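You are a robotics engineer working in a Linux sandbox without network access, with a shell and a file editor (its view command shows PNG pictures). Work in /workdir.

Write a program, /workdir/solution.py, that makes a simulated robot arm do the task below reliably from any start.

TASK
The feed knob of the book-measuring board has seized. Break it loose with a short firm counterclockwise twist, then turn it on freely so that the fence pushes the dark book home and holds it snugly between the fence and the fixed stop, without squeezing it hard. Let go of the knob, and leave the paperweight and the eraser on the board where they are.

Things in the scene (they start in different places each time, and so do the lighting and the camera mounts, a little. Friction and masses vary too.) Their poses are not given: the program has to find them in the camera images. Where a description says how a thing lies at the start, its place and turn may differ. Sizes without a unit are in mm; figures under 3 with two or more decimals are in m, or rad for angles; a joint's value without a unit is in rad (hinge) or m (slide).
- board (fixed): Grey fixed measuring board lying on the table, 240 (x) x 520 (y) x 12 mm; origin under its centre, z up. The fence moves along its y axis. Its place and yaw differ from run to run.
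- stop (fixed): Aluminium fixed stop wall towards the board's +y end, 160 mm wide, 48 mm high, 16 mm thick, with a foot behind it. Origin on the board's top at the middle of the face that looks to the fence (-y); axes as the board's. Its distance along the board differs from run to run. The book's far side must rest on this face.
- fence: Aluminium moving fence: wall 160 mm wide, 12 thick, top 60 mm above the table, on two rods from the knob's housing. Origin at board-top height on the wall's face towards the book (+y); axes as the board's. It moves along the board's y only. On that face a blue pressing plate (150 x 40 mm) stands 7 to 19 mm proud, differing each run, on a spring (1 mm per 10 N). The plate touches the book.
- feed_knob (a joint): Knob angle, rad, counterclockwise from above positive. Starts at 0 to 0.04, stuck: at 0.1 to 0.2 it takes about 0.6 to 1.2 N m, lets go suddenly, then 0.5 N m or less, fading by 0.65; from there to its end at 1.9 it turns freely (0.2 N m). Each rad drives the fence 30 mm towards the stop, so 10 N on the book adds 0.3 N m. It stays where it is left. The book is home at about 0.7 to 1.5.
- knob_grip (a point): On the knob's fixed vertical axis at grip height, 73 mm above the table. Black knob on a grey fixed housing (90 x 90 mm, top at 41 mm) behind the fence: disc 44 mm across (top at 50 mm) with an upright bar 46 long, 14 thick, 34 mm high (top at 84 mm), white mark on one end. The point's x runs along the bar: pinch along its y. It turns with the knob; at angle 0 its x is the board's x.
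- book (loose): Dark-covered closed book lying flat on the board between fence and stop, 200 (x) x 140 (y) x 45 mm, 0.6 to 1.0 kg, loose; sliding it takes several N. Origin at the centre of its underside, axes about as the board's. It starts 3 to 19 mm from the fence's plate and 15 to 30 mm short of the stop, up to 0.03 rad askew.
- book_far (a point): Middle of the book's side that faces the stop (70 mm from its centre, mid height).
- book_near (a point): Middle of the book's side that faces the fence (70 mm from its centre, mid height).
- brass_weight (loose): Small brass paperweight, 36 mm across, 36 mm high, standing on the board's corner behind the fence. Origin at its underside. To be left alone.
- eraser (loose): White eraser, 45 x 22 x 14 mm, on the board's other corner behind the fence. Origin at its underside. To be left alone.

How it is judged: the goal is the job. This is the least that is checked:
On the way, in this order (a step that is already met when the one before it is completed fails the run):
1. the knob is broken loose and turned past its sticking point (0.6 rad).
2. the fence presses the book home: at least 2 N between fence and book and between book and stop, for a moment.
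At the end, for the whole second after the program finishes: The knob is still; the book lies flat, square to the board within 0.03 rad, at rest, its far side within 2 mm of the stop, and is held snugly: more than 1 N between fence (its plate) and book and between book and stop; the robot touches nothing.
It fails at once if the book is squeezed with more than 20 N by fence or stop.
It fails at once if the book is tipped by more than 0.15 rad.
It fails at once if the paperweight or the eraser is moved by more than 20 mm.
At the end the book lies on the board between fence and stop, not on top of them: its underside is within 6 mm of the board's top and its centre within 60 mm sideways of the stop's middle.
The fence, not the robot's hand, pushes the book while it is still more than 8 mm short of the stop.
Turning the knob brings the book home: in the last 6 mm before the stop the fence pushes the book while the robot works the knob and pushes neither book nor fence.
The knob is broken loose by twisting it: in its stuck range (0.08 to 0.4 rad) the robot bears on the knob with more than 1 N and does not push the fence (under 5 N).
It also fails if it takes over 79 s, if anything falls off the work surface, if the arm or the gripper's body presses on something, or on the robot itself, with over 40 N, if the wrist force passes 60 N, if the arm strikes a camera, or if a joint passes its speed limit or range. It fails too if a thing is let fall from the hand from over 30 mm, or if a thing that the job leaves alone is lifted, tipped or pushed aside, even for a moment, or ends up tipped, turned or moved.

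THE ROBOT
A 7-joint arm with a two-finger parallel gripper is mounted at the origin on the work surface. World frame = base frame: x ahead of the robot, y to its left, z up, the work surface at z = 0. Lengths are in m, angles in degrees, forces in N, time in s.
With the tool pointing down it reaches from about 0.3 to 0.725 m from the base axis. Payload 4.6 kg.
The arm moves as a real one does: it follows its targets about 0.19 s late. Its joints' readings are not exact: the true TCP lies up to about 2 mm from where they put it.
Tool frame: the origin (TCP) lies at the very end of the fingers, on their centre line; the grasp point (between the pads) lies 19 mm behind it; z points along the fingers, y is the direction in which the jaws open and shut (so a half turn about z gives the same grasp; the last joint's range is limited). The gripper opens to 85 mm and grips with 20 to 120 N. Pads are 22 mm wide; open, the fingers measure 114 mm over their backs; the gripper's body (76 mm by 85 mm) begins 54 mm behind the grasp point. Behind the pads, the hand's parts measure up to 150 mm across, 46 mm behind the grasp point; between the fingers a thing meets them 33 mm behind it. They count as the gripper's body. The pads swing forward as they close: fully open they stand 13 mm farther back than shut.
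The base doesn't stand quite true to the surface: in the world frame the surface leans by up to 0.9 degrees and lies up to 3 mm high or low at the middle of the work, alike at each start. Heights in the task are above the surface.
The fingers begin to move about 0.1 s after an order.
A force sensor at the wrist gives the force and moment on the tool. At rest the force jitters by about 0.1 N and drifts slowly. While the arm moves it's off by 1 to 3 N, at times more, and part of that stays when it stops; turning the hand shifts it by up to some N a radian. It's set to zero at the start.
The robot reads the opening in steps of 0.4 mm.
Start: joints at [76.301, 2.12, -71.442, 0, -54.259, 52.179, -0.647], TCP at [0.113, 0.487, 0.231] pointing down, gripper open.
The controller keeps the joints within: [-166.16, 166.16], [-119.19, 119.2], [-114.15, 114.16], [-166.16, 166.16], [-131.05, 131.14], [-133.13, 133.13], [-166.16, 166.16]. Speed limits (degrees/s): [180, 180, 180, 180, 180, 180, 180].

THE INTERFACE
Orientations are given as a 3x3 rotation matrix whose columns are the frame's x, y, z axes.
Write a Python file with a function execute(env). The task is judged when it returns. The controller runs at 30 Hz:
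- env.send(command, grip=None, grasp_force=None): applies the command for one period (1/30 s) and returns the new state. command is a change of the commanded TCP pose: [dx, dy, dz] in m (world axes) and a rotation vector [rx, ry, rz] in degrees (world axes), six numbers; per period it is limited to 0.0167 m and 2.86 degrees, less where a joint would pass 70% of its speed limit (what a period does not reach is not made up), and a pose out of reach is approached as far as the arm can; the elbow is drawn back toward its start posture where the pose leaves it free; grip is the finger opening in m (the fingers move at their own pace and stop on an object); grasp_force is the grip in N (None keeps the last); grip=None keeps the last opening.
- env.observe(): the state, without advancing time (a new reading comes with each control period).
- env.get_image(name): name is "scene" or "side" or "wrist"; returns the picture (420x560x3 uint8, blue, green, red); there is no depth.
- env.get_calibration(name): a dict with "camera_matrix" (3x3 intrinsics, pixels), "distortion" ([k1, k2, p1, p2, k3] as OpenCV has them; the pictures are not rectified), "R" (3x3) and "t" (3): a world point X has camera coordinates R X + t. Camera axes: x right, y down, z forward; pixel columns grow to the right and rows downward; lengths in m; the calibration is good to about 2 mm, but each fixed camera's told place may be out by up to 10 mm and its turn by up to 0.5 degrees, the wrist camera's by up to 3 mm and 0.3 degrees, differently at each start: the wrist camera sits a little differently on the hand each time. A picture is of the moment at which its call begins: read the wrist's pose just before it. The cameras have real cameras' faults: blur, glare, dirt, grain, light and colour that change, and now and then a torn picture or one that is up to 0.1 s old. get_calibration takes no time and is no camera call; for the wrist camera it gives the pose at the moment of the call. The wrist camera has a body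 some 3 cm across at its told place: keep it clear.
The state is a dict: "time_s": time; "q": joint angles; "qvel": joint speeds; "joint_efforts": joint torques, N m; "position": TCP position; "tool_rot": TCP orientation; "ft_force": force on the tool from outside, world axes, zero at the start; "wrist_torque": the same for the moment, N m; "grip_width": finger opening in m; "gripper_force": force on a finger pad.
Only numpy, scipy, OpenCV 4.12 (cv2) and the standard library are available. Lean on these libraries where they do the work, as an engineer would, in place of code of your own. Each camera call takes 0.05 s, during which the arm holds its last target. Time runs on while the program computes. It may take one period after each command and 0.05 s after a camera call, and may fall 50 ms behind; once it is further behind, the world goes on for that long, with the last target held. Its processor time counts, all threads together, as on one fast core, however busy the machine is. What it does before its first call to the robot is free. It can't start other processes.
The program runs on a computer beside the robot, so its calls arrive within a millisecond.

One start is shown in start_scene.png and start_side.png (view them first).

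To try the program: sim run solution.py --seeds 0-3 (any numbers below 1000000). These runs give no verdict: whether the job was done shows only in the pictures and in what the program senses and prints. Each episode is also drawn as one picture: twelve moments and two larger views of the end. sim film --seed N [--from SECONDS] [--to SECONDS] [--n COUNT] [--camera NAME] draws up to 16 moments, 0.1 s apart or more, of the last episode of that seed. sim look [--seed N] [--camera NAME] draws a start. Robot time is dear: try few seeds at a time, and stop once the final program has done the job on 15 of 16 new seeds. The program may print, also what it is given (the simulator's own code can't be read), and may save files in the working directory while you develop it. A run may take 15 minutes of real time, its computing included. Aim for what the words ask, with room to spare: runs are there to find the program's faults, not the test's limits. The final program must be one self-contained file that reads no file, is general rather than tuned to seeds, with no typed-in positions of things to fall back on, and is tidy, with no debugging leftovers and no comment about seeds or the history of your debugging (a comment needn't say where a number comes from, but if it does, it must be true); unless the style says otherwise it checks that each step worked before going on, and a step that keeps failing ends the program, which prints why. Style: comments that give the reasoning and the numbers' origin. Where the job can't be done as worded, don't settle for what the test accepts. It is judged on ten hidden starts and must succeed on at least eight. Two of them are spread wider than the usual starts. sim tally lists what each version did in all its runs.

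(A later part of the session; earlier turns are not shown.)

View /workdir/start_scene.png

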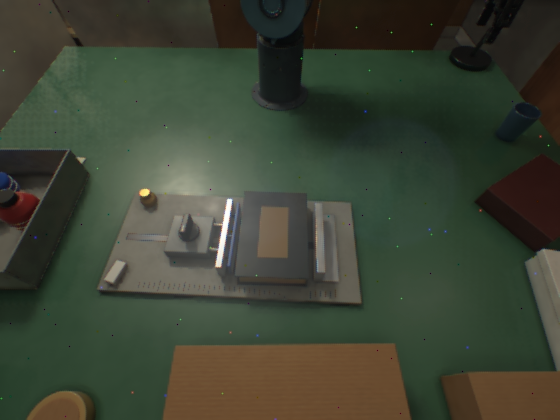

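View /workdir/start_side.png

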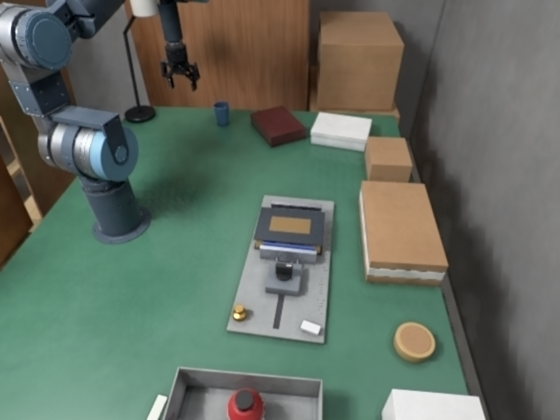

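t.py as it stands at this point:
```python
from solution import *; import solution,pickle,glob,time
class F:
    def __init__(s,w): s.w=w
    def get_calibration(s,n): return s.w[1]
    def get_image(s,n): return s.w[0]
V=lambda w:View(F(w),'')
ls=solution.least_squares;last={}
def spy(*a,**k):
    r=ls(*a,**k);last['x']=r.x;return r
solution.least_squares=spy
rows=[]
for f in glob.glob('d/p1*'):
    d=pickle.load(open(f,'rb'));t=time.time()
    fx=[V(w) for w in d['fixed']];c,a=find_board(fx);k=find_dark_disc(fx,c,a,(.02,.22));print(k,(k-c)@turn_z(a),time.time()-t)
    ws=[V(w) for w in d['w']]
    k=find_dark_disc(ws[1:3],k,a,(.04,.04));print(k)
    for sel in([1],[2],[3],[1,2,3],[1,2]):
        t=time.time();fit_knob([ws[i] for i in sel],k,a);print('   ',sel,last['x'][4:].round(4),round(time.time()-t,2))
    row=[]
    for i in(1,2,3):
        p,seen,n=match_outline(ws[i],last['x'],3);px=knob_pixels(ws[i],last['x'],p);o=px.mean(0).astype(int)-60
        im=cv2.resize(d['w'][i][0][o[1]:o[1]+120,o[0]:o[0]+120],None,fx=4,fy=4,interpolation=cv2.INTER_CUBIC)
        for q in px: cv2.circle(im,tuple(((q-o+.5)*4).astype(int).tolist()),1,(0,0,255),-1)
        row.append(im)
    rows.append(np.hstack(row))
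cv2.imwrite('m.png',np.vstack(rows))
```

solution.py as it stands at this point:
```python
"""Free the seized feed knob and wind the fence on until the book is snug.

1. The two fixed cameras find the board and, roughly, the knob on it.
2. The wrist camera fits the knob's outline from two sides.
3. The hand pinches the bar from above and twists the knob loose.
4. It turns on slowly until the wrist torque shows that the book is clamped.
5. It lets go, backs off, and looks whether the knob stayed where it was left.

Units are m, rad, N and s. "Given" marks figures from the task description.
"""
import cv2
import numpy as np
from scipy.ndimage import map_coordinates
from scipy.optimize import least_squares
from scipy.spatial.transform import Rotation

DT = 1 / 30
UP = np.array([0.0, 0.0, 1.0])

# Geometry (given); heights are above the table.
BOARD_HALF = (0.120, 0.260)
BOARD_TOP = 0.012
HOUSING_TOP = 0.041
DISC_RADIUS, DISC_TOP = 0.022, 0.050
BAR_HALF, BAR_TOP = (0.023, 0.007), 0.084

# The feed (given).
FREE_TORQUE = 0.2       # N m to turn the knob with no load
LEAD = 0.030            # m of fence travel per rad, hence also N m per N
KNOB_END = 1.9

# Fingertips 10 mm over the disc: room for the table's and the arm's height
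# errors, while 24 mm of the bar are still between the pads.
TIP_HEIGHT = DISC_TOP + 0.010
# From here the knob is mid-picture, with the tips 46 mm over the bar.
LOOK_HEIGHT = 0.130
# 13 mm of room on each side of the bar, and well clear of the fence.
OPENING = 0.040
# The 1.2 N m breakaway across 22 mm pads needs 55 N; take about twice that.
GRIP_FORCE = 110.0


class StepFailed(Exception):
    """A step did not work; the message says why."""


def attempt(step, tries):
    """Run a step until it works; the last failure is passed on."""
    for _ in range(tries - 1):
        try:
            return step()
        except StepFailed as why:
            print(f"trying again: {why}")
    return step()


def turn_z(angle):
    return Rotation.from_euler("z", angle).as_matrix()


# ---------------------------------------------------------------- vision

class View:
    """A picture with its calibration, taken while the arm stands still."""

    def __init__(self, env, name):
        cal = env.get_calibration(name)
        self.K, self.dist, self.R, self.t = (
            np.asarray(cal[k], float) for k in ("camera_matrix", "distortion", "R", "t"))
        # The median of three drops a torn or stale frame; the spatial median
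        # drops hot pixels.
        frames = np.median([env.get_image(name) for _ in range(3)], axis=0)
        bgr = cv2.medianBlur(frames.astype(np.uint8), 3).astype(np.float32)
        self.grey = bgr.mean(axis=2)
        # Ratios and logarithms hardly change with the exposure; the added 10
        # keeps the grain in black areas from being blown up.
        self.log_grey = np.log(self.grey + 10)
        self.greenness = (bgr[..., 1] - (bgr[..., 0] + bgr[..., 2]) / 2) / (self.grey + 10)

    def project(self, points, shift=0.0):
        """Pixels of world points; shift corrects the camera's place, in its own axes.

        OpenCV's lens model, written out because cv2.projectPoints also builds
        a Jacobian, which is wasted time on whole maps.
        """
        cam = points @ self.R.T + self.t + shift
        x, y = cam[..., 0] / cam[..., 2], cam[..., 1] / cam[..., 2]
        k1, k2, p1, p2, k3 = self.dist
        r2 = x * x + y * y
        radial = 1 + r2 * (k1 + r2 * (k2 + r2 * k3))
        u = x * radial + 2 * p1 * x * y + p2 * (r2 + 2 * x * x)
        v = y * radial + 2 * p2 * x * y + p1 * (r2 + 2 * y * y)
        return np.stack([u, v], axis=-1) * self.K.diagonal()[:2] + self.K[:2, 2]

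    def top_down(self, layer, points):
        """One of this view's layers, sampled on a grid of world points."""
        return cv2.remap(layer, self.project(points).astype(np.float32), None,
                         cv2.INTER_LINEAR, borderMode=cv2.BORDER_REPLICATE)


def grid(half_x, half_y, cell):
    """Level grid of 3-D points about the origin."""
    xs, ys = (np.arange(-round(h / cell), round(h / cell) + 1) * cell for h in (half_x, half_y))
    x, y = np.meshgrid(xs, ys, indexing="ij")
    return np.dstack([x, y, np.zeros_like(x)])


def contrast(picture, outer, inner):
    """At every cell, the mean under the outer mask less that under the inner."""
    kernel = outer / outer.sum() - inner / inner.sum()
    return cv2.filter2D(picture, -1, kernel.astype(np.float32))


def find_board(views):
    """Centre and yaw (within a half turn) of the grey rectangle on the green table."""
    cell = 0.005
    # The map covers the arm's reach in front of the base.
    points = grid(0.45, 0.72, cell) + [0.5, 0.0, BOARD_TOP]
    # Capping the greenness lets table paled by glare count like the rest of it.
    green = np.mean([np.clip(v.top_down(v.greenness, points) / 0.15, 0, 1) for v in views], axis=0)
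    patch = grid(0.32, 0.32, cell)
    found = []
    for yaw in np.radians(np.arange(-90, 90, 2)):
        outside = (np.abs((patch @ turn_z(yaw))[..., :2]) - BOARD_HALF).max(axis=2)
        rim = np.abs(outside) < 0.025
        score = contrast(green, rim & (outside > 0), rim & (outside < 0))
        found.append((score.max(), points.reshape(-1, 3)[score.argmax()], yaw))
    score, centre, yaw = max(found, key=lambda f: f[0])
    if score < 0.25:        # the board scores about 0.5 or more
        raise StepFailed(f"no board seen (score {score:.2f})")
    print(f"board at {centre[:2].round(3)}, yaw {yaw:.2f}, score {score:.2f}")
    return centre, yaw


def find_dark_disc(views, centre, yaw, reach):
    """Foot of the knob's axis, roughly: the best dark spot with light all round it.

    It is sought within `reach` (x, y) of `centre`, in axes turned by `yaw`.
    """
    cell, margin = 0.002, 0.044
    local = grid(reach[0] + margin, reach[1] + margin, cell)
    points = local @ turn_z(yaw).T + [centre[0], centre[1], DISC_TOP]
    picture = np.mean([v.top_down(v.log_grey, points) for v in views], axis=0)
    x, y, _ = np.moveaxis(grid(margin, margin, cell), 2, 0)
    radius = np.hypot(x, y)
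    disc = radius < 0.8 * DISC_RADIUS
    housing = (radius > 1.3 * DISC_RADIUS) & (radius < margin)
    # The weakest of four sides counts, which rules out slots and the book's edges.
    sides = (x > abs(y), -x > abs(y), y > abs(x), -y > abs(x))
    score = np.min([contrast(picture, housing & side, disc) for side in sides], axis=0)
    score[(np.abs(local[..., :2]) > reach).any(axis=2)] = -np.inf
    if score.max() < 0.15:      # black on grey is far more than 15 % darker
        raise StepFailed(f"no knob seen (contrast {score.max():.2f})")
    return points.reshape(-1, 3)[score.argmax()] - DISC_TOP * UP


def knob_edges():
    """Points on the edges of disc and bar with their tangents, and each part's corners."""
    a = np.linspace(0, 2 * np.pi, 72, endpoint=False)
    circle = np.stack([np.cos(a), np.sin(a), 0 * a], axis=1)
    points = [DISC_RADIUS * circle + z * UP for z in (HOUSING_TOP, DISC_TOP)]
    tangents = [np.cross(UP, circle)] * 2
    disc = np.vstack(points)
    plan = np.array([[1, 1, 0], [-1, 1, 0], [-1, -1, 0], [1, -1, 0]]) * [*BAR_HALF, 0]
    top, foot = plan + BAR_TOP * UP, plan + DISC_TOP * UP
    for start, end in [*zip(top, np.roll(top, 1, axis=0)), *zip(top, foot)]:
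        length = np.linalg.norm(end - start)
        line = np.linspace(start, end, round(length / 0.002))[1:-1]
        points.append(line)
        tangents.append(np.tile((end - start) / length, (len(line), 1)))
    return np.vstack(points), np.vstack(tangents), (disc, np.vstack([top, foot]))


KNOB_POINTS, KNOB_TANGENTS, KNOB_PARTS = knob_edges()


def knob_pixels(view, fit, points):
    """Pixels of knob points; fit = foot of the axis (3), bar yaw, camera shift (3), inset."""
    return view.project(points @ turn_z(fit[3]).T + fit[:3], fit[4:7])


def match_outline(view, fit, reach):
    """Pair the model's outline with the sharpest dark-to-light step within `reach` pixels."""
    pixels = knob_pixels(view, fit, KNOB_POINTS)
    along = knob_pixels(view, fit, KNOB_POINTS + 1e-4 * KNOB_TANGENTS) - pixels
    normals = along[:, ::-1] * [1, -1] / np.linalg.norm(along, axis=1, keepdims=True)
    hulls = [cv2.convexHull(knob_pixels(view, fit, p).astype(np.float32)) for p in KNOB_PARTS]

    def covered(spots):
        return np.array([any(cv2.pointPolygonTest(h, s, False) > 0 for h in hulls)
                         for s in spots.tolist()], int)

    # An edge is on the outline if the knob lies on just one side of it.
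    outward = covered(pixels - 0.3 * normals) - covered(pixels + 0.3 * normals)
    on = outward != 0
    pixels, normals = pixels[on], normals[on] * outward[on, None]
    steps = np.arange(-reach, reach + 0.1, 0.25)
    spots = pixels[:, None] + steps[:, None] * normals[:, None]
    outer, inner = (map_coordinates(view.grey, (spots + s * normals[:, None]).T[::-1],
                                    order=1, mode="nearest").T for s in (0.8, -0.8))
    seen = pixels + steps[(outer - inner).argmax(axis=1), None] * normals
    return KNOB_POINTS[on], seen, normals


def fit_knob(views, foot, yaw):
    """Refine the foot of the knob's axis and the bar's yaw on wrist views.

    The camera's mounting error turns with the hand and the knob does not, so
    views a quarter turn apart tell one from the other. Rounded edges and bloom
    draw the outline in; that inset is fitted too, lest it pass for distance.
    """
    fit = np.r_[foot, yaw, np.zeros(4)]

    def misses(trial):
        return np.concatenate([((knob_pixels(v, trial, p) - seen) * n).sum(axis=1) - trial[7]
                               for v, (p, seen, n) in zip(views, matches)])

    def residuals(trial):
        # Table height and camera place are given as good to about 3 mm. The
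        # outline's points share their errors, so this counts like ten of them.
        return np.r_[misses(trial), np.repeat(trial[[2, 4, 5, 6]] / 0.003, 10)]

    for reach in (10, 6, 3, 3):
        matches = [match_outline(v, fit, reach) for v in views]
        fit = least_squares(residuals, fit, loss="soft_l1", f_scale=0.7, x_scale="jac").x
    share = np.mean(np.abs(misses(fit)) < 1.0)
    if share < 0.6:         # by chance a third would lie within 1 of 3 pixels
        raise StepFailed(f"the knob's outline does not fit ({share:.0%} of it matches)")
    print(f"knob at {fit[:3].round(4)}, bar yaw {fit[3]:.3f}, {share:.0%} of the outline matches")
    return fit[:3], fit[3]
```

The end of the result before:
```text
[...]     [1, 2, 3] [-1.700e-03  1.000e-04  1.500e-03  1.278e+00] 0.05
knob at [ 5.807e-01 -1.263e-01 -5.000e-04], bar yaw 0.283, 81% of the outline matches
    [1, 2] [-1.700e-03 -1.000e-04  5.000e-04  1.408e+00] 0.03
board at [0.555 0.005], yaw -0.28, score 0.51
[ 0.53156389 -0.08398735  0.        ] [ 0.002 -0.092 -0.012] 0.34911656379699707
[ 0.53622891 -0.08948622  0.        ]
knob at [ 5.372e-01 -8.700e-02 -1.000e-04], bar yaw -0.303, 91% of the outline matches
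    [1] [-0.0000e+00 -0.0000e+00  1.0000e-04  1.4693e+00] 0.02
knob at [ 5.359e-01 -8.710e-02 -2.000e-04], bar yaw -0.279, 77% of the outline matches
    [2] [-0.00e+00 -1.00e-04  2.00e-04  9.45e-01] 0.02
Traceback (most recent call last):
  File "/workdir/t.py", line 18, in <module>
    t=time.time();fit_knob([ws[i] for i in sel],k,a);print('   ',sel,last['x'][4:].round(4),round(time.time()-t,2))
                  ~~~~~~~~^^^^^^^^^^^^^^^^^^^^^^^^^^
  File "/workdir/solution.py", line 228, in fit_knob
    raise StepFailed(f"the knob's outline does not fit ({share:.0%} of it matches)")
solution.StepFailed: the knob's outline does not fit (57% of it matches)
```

```bash
cd /workdir; python3 - <<'E'
s=open('solution.py').read()
s=s.replace("for reach in (10, 6, 3, 3):","for reach in (10, 7, 5, 5):")
s=s.replace("np.abs(misses(fit)) < 1.0)","np.abs(misses(fit)) < 1.5)").replace("within 1 of 3 pixels","within 1.5 of 5 pixels")
s=s.replace("tips 46 mm over the bar.\nLOOK_HEIGHT = 0.130","tips 66 mm over the bar.\nLOOK_HEIGHT = 0.150")
s+='''

# ---------------------------------------------------------------- motion

def pointing_down(yaw):
    """Tool orientation with the fingers down and the tool's x at `yaw`."""
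    return turn_z(yaw) @ np.diag([1.0, -1.0, -1.0])


class Arm:
    """Keeps the commanded pose (a position and a yaw) and the force sensor's zero."""

    def __init__(self, env):
        self.env = env
        self.state = env.observe()
        self.position = np.array(self.state["position"])
        start = np.asarray(self.state["tool_rot"])
        self.yaw = np.arctan2(start[1, 0], start[0, 0])
        self.zero = np.zeros(6)

    @property
    def wrench(self):
        return np.r_[self.state["ft_force"], self.state["wrist_torque"]] - self.zero

    def step(self, shift=(0.0, 0.0, 0.0), turn=0.0, **grip):
        self.position = self.position + shift
        self.yaw += turn
        self.state = self.env.send(np.r_[shift, 0, 0, np.degrees(turn)], **grip)

    def wait(self, seconds):
        """Stand still; returns the mean wrench."""
        wrenches = []
        for _ in range(round(seconds / DT)):
            self.step()
            wrenches.append(self.wrench)
        return np.mean(wrenches, axis=0)

    def tare(self):
        self.zero = self.zero + self.wait(0.3)

    def move(self, position, yaw, speed=0.3, max_force=15.0):
        """Straight move with a gentle start and stop; fails on contact or if it ends off target."""
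        shift, turn = position - self.position, yaw - self.yaw
        # The cosine profile peaks at pi/2 times its mean speed; 1.2 rad/s is
        # 80 % of what the controller passes on.
        seconds = max(0.5, np.pi / 2 * max(np.linalg.norm(shift) / speed, abs(turn) / 1.2))
        done = (1 - np.cos(np.linspace(0, np.pi, round(seconds / DT) + 1))) / 2
        limit = np.linalg.norm(self.wrench[:3]) + max_force
        for part in np.diff(done):
            self.step(part * shift, part * turn)
            if np.linalg.norm(self.wrench[:3]) > limit:
                raise StepFailed(f"the hand met something at {self.position.round(3)}")
        self.wait(0.45)     # over twice the arm's lag
        off = np.linalg.norm(self.state["position"] - position)
        askew = Rotation.from_matrix(self.state["tool_rot"] @ pointing_down(yaw).T).magnitude()
        if off > 0.003 or askew > 0.02:
            raise StepFailed(f"the arm ended {off * 1e3:.0f} mm, {askew:.2f} rad off its target")
'''
open('solution.py','w').write(s)
E
python3 t.py | grep -v '^ '
(cat solution.py; cat <<'E'
import pickle
def execute(env):
    np.set_printoptions(precision=4,suppress=True,linewidth=150)
    arm=Arm(env); log=[]
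    fx=[View(env,'scene'),View(env,'side')];c,a=find_board(fx);k=find_dark_disc(fx,c,a,(.02,.22))
    name='%d'%abs(c[0]*1e3+c[1]*1e6)
    ws=[]
    for t in(np.pi/2,0):
        arm.move(k+LOOK_HEIGHT*UP,a+t); ws.append(View(env,'wrist'))
    k,a=fit_knob(ws,find_dark_disc(ws,k,a,(.04,.04)),a)
    arm.step(grip=OPENING,grasp_force=20)
    arm.move(k+.1*UP,a); arm.move(k+TIP_HEIGHT*UP,a,.04,8); arm.tare()
    def st(w,**g):
        f=arm.wrench[:3]
        arm.step(np.clip(f*1e-4,-.004,.004)*DT,w*DT,**g); s=arm.state
        log.append(np.r_[s['time_s'],arm.yaw-a,np.arctan2(s['tool_rot'][1,0],s['tool_rot'][0,0])-a,arm.wrench,(arm.position-k)*1e3,(s['position']-k)*1e3,s['grip_width']*1e3,s['gripper_force']])
        if np.linalg.norm(f)>45: raise StepFailed('force')
    try:
        for i in range(45): st(0,grip=max(0,OPENING-.001*i))
        for i in range(30): st(0,grasp_force=GRIP_FORCE)
        while arm.yaw-a<.45: st(.4)
        while arm.yaw-a<1.8:
            st(.05)
            if arm.yaw-a>.62 and -arm.wrench[5]>.55: break
        for i in range(60): st(0)
        for i in range(30): st(0,grip=OPENING)
        arm.move(k+LOOK_HEIGHT*UP,arm.yaw); print(arm.yaw, arm.state['q'])
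        fit_knob([View(env,'wrist')],k,arm.yaw)
        i1=env.get_image('wrist')
        arm.move(k+.13*UP+turn_z(a)@[0,.2,0],a+np.pi/2)
        cv2.imwrite('d/end_%s.png'%name,np.hstack([i1,env.get_image('wrist')]))
    finally: np.save('d/log_'+name,log)
E
) > p2.py; sim run p2.py --seeds 0-1; python3 -c "import matplotlib"
```

```text
board at [ 0.56  -0.035], yaw 0.28, score 0.57
[ 0.58371869 -0.13222872  0.        ] [-0.004 -0.1   -0.012] 0.33638453483581543
[ 0.57766854 -0.12564117  0.        ]
knob at [ 0.5789 -0.1266 -0.    ], bar yaw 0.282, 89% of the outline matches
knob at [ 5.805e-01 -1.244e-01  1.000e-04], bar yaw 0.342, 75% of the outline matches
knob at [ 5.805e-01 -1.243e-01 -3.000e-04], bar yaw 0.325, 73% of the outline matches
knob at [ 0.5808 -0.1263 -0.0011], bar yaw 0.310, 84% of the outline matches
knob at [ 5.807e-01 -1.264e-01 -3.000e-04], bar yaw 0.303, 89% of the outline matches
board at [0.555 0.005], yaw -0.28, score 0.51
[ 0.53156389 -0.08398735  0.        ] [ 0.002 -0.092 -0.012] 0.3337893486022949
[ 0.53622891 -0.08948622  0.        ]
knob at [ 5.372e-01 -8.700e-02 -1.000e-04], bar yaw -0.303, 97% of the outline matches
knob at [ 5.359e-01 -8.710e-02 -2.000e-04], bar yaw -0.279, 87% of the outline matches
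knob at [ 5.36e-01 -8.70e-02 -2.00e-04], bar yaw -0.269, 81% of the outline matches
knob at [ 5.365e-01 -8.650e-02 -4.000e-04], bar yaw -0.281, 88% of the outline matches
knob at [ 5.365e-01 -8.650e-02 -1.000e-04], bar yaw -0.296, 91% of the outline matches
board at [0.57  0.085], yaw -0.24, score 0.52
[ 0.55259727 -0.00959992  0.        ] [ 0.006 -0.096 -0.012] 0.34322595596313477
[ 0.54338338 -0.01348632  0.        ]
knob at [ 0.546  -0.0161  0.    ], bar yaw -0.261, 96% of the outline matches
knob at [ 5.443e-01 -1.620e-02 -1.000e-04], bar yaw -0.241, 90% of the outline matches
knob at [ 5.444e-01 -1.580e-02 -1.000e-04], bar yaw -0.228, 87% of the outline matches
knob at [ 0.5451 -0.0154 -0.0006], bar yaw -0.232, 90% of the outline matches
knob at [ 5.451e-01 -1.550e-02  2.000e-04], bar yaw -0.243, 94% of the outline matches
seed 0: ran (36.99 s, 0.31 s of it while the program computed)
  peaks (forces smoothed over 0.04 s; joint_speed as a share of its limit): {'wrist_N': 21.37, 'joint_speed': 0.37}
  printed:
    board at [0.555 0.005], yaw -0.28, score 0.51
    knob at [ 0.5364 -0.0866  0.    ], bar yaw -0.285, 89% of the outline matches
    0.9350856675141822 [ -9.7412   9.9195 -73.742    0.0074 -49.1664  47.2062 -63.3098]
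    knob at [ 0.5365 -0.0871 -0.    ], bar yaw 0.962, 90% of the outline matches
seed 1: ran (31.08 s, 0.3 s of it while the program computed)
  peaks (forces smoothed over 0.04 s; joint_speed as a share of its limit): {'wrist_N': 18.5, 'joint_speed': 0.37}
  printed:
    board at [ 0.56  -0.035], yaw 0.28, score 0.57
    knob at [ 0.5807 -0.1263 -0.0006], bar yaw 0.287, 91% of the outline matches
    1.1936724614818857 [-12.7804  19.3673 -63.9189  -0.0031 -45.0632  51.6793 -81.1764]
    knob at [ 0.5787 -0.1255 -0.0003], bar yaw 1.210, 94% of the outline matches
seed 0 drawn, picture: /workdir/pics/film_6_0.png
seed 1 drawn, picture: /workdir/pics/film_6_1.png
2 run
Traceback (most recent call last):
  File "<string>", line 1, in <module>
    import matplotlib
ModuleNotFoundError: No module named 'matplotlib'
```

```bash
cd /workdir; ls d; cat > plot.py <<'E'
import numpy as np,cv2,sys
def panel(t,ys,lo,hi,title,step):
    W,H=800,260;im=np.full((H,W,3),255,np.uint8)
    Y=lambda v:(H-5-(np.asarray(v)-lo)/(hi-lo)*(H-10)).astype(int)
    for g in np.arange(lo,hi+1e-6,step):
        cv2.line(im,(0,int(Y(g))),(W,int(Y(g))),(220,220,220));cv2.putText(im,'%.1f'%g,(0,int(Y(g))),0,.35,(0,0,0))
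    X=(30+(t-t[0])/(t[-1]-t[0])*(W-35)).astype(int)
    for s in range(int(t[0])+1,int(t[-1]),2): cv2.putText(im,str(s),(int(np.interp(s,t,X)),H-2),0,.35,(0,0,0))
    for y,c in zip(ys,[(0,0,255),(0,150,0),(255,0,0)]): cv2.polylines(im,[np.c_[X,Y(y)].astype(np.int32)],False,c)
    cv2.putText(im,title,(300,15),0,.5,(0,0,0));return im
cols=[]
for f in sys.argv[1:]:
    L=np.load(f);t=L[:,0]
    cols.append(np.vstack([panel(t,[-L[:,8],L[:,2]],-.2,1.6,f+' -Tz, angle',.2),panel(t,L[:,3:6].T,-25,25,'F',5),panel(t,L[:,6:8].T,-3,3,'Txy',1),panel(t,[L[:,9],L[:,10],L[:,11]-60],-4,4,'cmd mm',1),panel(t,L[:,15:17].T,0,130,'width, force',20)]))
cv2.imwrite('m.png',np.hstack(cols))
E
python3 plot.py d/log_*.npy; python3 -c "
import cv2,glob,numpy as np
cv2.imwrite('m2.png',np.vstack([cv2.imread(f) for f in sorted(glob.glob('d/end_*'))]))"
```

View /workdir/m.png

View /workdir/m2.png

```text
end_34440.png
end_5555.png
log_34440.npy
log_5555.npy
p0_1799188440196.pkl
p1_2558.pkl
p1_33441.pkl
p1_86570.pkl
```

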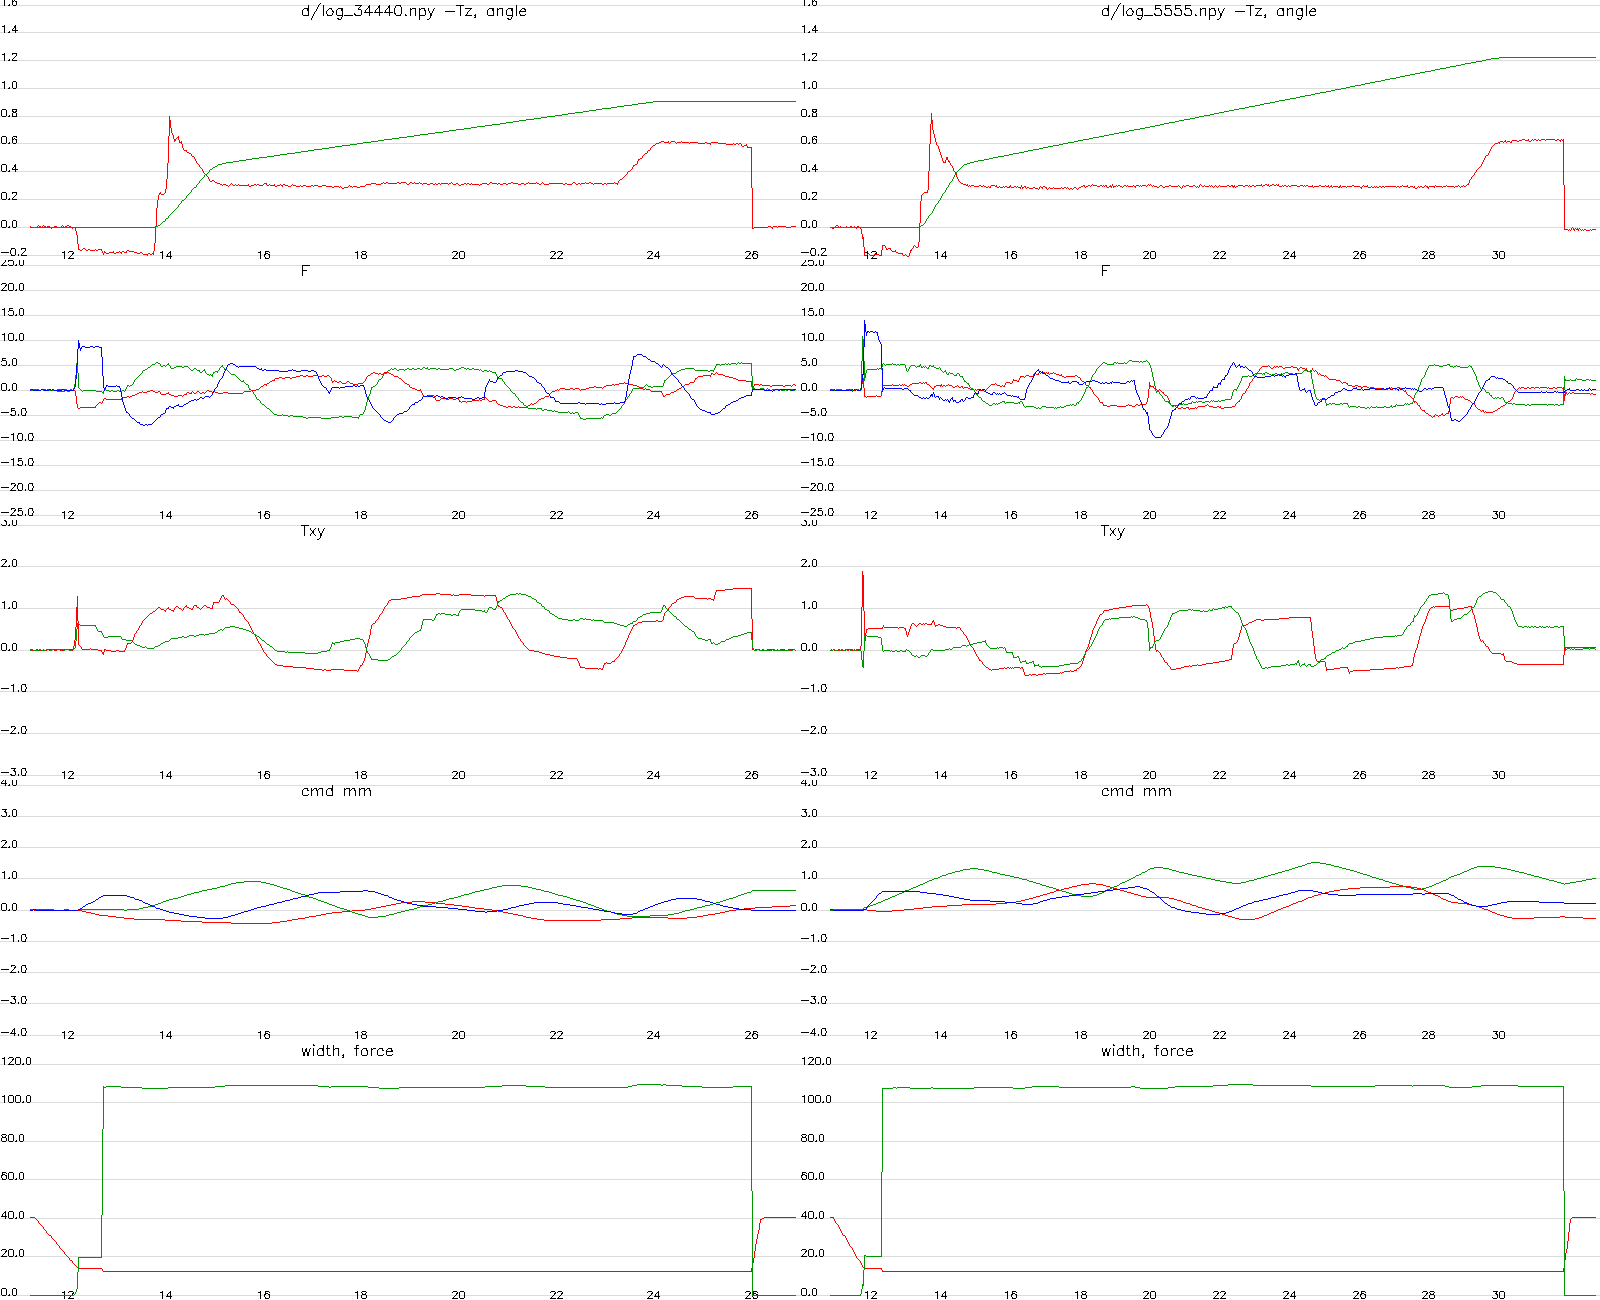

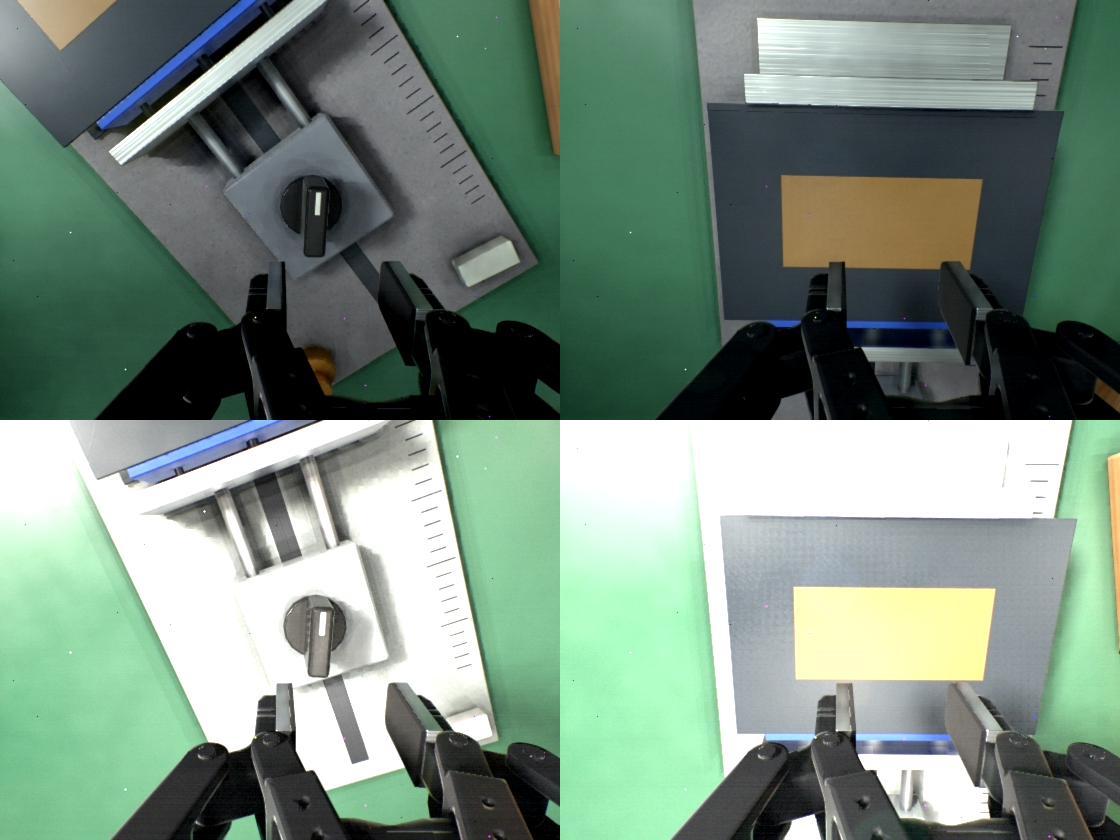

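```bash
cd /workdir; python3 - <<'E'
s=open('solution.py').read()
s=s.replace('''def attempt(step, tries):
    """Run a step until it works; the last failure is passed on."""
    for _ in range(tries - 1):
        try:
            return step()
        except StepFailed as why:
            print(f"trying again: {why}")
    return step()
''','''def attempt(step, tries=3):
    """Run step(number of the try) until it works; the last failure is passed on."""
    for n in range(tries - 1):
        try:
            return step(n)
        except StepFailed as why:
            print(f"trying again: {why}")
    return step(tries - 1)
''')
s=s.replace('''GRIP_FORCE = 110.0
''','''GRIP_FORCE = 110.0
LIGHT_GRIP = 20.0       # the gripper's least

# The quick twist ends past the stuck range (0.4) but short of the earliest
# home (18 mm of gaps, 0.6), even from a start at 0.04.
TWIST_ANGLE, TWIST_SPEED = 0.45, 0.4
# Once the book is home, the plate's spring adds 300 N per rad. At this speed
# the arm's 0.19 s lag adds about 3 N after the order to stop.
FEED_SPEED = 0.05
# So an order to stop at 8.5 N ends near 11 N, mid-way between 2 and 20 N.
STOP_PUSH = 8.5
# For a book that drags hard the order waits for this much over its drag ...
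STOP_RISE = 4.0
# ... but never for more than this, which would end near 17 N.
MAX_PUSH = 14.0
''')
s=s.replace('''    def wait(self, seconds):''','''    def comply(self, turn_speed=0.0, **grip):
        """One period on the knob: turn, and yield so as to stay on its fixed axis."""
        force = self.wrench[:3]
        if np.linalg.norm(force) > 40:      # two thirds of the wrist's limit
            raise StepFailed(f"the knob pushes back with {np.linalg.norm(force):.0f} N")
        # The first 3 N may be the sensor's error. 0.1 mm/s per N is slow enough
        # for a stiff arm that lags.
        self.step(1e-4 * (force - np.clip(force, -3, 3)) * DT, turn_speed * DT, **grip)

    def wait(self, seconds):''')
s+='''

# ---------------------------------------------------------------- the job

def survey(env):
    """Rough foot of the knob's axis, and the hand's yaw for the pinch."""
    views = [View(env, "scene"), View(env, "side")]
    centre, yaw = find_board(views)
    # The knob is somewhere on the board's centre line.
    foot = find_dark_disc(views, centre, yaw, (0.02, BOARD_HALF[1] - 0.045))
    # The last joint stands at about (bearing of the hand - yaw) and ends at
    # -166 degrees. Of the two equal grasps take one that leaves it the knob's
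    # whole range.
    if yaw + KNOB_END - np.arctan2(foot[1], foot[0]) > np.radians(164):
        yaw -= np.pi
    return foot, yaw


def locate_knob(arm, foot, yaw, height):
    """Look at the knob across its bar, then along it."""
    views = []
    for turn in (np.pi / 2, 0.0):
        arm.move(foot + height * UP, yaw + turn)
        views.append(View(arm.env, "wrist"))
    # 40 mm is well over the fixed cameras' error.
    return fit_knob(views, find_dark_disc(views, foot, yaw, (0.04, 0.04)), yaw)


def check_hold(arm):
    """The jaws must lie flat on the bar; the pads give by about 2 mm."""
    width = arm.state["grip_width"]
    if abs(width - 2 * BAR_HALF[1]) > 0.004:
        raise StepFailed(f"the bar is not held: the jaws are {width * 1e3:.1f} mm apart")


def pinch(arm, foot, yaw):
    """Come down astride the bar, centre on it with a light grip, then grip hard."""
    arm.step(grip=OPENING, grasp_force=LIGHT_GRIP)
    arm.move(foot + (BAR_TOP + 0.015) * UP, yaw)
    arm.tare()
    arm.move(foot + TIP_HEIGHT * UP, yaw, speed=0.04, max_force=8.0)
    arm.tare()
    # Slow over the last few mm, as one pad meets the bar before the other.
    for width in np.r_[np.linspace(OPENING, 0.021, 10), np.linspace(0.021, 0.010, 40)]:
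        arm.comply(grip=width)
    for force in np.linspace(LIGHT_GRIP, GRIP_FORCE, 25):
        arm.comply(grip=0.0, grasp_force=force)
    for _ in range(10):
        arm.comply()
    check_hold(arm)


def let_go(arm):
    """Ease the grip, open, and rise straight up, so that the knob is not nudged."""
    arm.step(grasp_force=LIGHT_GRIP)
    arm.wait(0.2)
    for width in np.linspace(arm.state["grip_width"], OPENING, 20):
        arm.step(grip=width)
    arm.wait(0.3)
    if arm.state["grip_width"] < OPENING - 0.005:
        raise StepFailed("the fingers do not open")
    arm.move(np.r_[arm.position[:2], max(arm.position[2], LOOK_HEIGHT)], arm.yaw, speed=0.12)


def take_knob(arm, foot, yaw, height):
    """Locate and pinch the knob; a failure leaves the hand clear for another try."""
    foot, yaw = locate_knob(arm, foot, yaw, height)
    try:
        pinch(arm, foot, yaw)
    except StepFailed:
        let_go(arm)
        raise
    return foot, yaw


def knob_torque(arm):
    """The knob's resistance to a counterclockwise turn."""
    return -arm.wrench[5]


def fence_push(arm):
    """The fence's force on the book, as the torque tells it while feeding."""
    return (knob_torque(arm) - FREE_TORQUE) / LEAD


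def break_loose(arm):
    """A short firm twist through the stuck range."""
    peak = 0.0
    for _ in range(round(TWIST_ANGLE / TWIST_SPEED / DT)):
        arm.comply(TWIST_SPEED)
        peak = max(peak, knob_torque(arm))
        if peak > 2.2:      # nearly twice the given breakaway, and all the pads can hold
            raise StepFailed(f"the knob does not give at {peak:.2f} N m")
    # The arm catches up at feed speed, so that the knob never stands.
    for _ in range(12):
        arm.comply(FEED_SPEED)
    check_hold(arm)
    if knob_torque(arm) > 0.7:      # a freed knob's 0.5 plus the book's drag
        raise StepFailed(f"the knob still takes {knob_torque(arm):.2f} N m after the twist")
    print(f"knob broke loose at {peak:.2f} N m and now takes {knob_torque(arm):.2f} N m")


def feed_home(arm, start_yaw):
    """Turn on until the push climbs above the book's drag and stays there."""
    pushes = [fence_push(arm)]
    while arm.yaw - start_yaw < KNOB_END - 0.1:     # the knob's end would feel like home
        arm.comply(FEED_SPEED)
        check_hold(arm)
        pushes.append(fence_push(arm))
        # The climb lasts under half a second, so the median of 2 s is the drag.
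        drag = np.median(pushes[-60:])
        wanted = np.clip(drag + STOP_RISE, STOP_PUSH, MAX_PUSH)
        if np.mean(pushes[-2:]) < wanted:
            continue
        # A loaded spring keeps the torque up at a standstill; a passing snag does not.
        standing = []
        for _ in range(24):
            arm.comply()
            standing.append(fence_push(arm))
        held = np.mean(standing[-10:])
        if held > wanted:
            if held - drag < 2.0:
                raise StepFailed(f"the feed drags with {drag:.1f} N, too much to feel the stop")
            print(f"book home after {arm.yaw - start_yaw:.2f} rad: drag {drag:.1f} N, "
                  f"fence {held:.1f} N (peak {max(standing):.1f} N), stop {held - drag:.1f} N")
            return
    raise StepFailed("the knob is near its end and the book has not met the stop")


def check_knob_stayed(arm, foot):
    """Seen from above, the bar must still lie along the hand that left it."""
    _, yaw = fit_knob([View(arm.env, "wrist")], foot, arm.yaw)
    if abs(yaw - arm.yaw) > 0.12:       # one view gives the yaw to about 0.05
        raise StepFailed(f"the knob is {yaw - arm.yaw:.2f} rad from where it was left")


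def execute(env):
    arm = Arm(env)
    try:
        rough = attempt(lambda n: survey(env))
        # Each new try looks from higher up, which moves glare and dirt off the knob.
        foot, yaw = attempt(lambda n: take_knob(arm, *rough, LOOK_HEIGHT + 0.03 * n))
        try:
            break_loose(arm)
            feed_home(arm, yaw)
        finally:
            let_go(arm)
        attempt(lambda n: check_knob_stayed(arm, foot))
    except StepFailed as why:
        print(f"stopped: {why}")
    else:
        print("done: the book is clamped and the hand is clear")
'''
open('solution.py','w').write(s)
E
cat > wrap.txt <<'E'

_exec=execute; _let=let_go
def execute(env):
    global let_go
    log=[];ims=[]
    class W:
        def __getattr__(s,n): return getattr(env,n)
        def send(w,c,**k):
            s=env.send(c,**k)
            if s['position'][2]<.065: log.append(np.r_[s['time_s'],0,np.arctan2(s['tool_rot'][1,0],s['tool_rot'][0,0]),s['ft_force'],s['wrist_torque'],s['position']*1e3,0,0,0,s['grip_width']*1e3,s['gripper_force']])
            return s
    def lg(arm):
        ims.append(env.get_image('wrist')); mv=arm.move
        def m(*a,**k):
            ims.append(env.get_image('wrist')); arm.wait(3); ims.append(env.get_image('wrist')); mv(*a,**k)
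        arm.move=m; _let(arm); arm.move=mv
    let_go=lg
    _exec(W()); let_go=_let
    L=np.array(log);n='%d'%abs(L[0,10]);L[:,2]-=L[0,2];L[:,9:11]-=L[0,9:11]
    np.save('d/w_'+n,L);cv2.imwrite('d/rel_%s.png'%n,np.hstack(ims))
E
cat solution.py wrap.txt > p3.py; sim run p3.py --seeds 4-5; python3 plot.py d/w_*.npy; python3 -c "
import cv2,glob,numpy as np
cv2.imwrite('m2.png',np.vstack([cv2.imread(f) for f in sorted(glob.glob('d/rel_*'))]))"
```

View /workdir/m.png

View /workdir/m2.png

```text
seed 4: ran (38.73 s, 0.33 s of it while the program computed)
  peaks (forces smoothed over 0.04 s; joint_speed as a share of its limit): {'wrist_N': 16.35, 'joint_speed': 0.37}
  printed:
    board at [0.515 0.105], yaw -0.24, score 0.63
    knob at [ 0.4988  0.0158 -0.0006], bar yaw -0.255, 72% of the outline matches
    knob broke loose at 0.71 N m and now takes 0.20 N m
    book home after 1.24 rad: drag 3.0 N, fence 11.3 N (peak 11.4 N), stop 8.3 N
    knob at [ 5.005e-01  1.850e-02 -1.000e-04], bar yaw 0.998, 87% of the outline matches
    done: the book is clamped and the hand is clear
seed 5: ran (33.44 s, 0.31 s of it while the program computed)
  peaks (forces smoothed over 0.04 s; joint_speed as a share of its limit): {'wrist_N': 16.04, 'joint_speed': 0.37}
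  printed:
    board at [0.54 0.16], yaw -0.10, score 0.58
    knob at [0.5294 0.0619 0.    ], bar yaw -0.065, 72% of the outline matches
    knob broke loose at 0.84 N m and now takes 0.27 N m
    book home after 0.98 rad: drag 1.7 N, fence 11.3 N (peak 11.4 N), stop 9.6 N
    knob at [0.5326 0.0651 0.    ], bar yaw 0.913, 82% of the outline matches
    done: the book is clamped and the hand is clear
seed 4 drawn, picture: /workdir/pics/film_8_4.png
seed 5 drawn, picture: /workdir/pics/film_8_5.png
2 run
```

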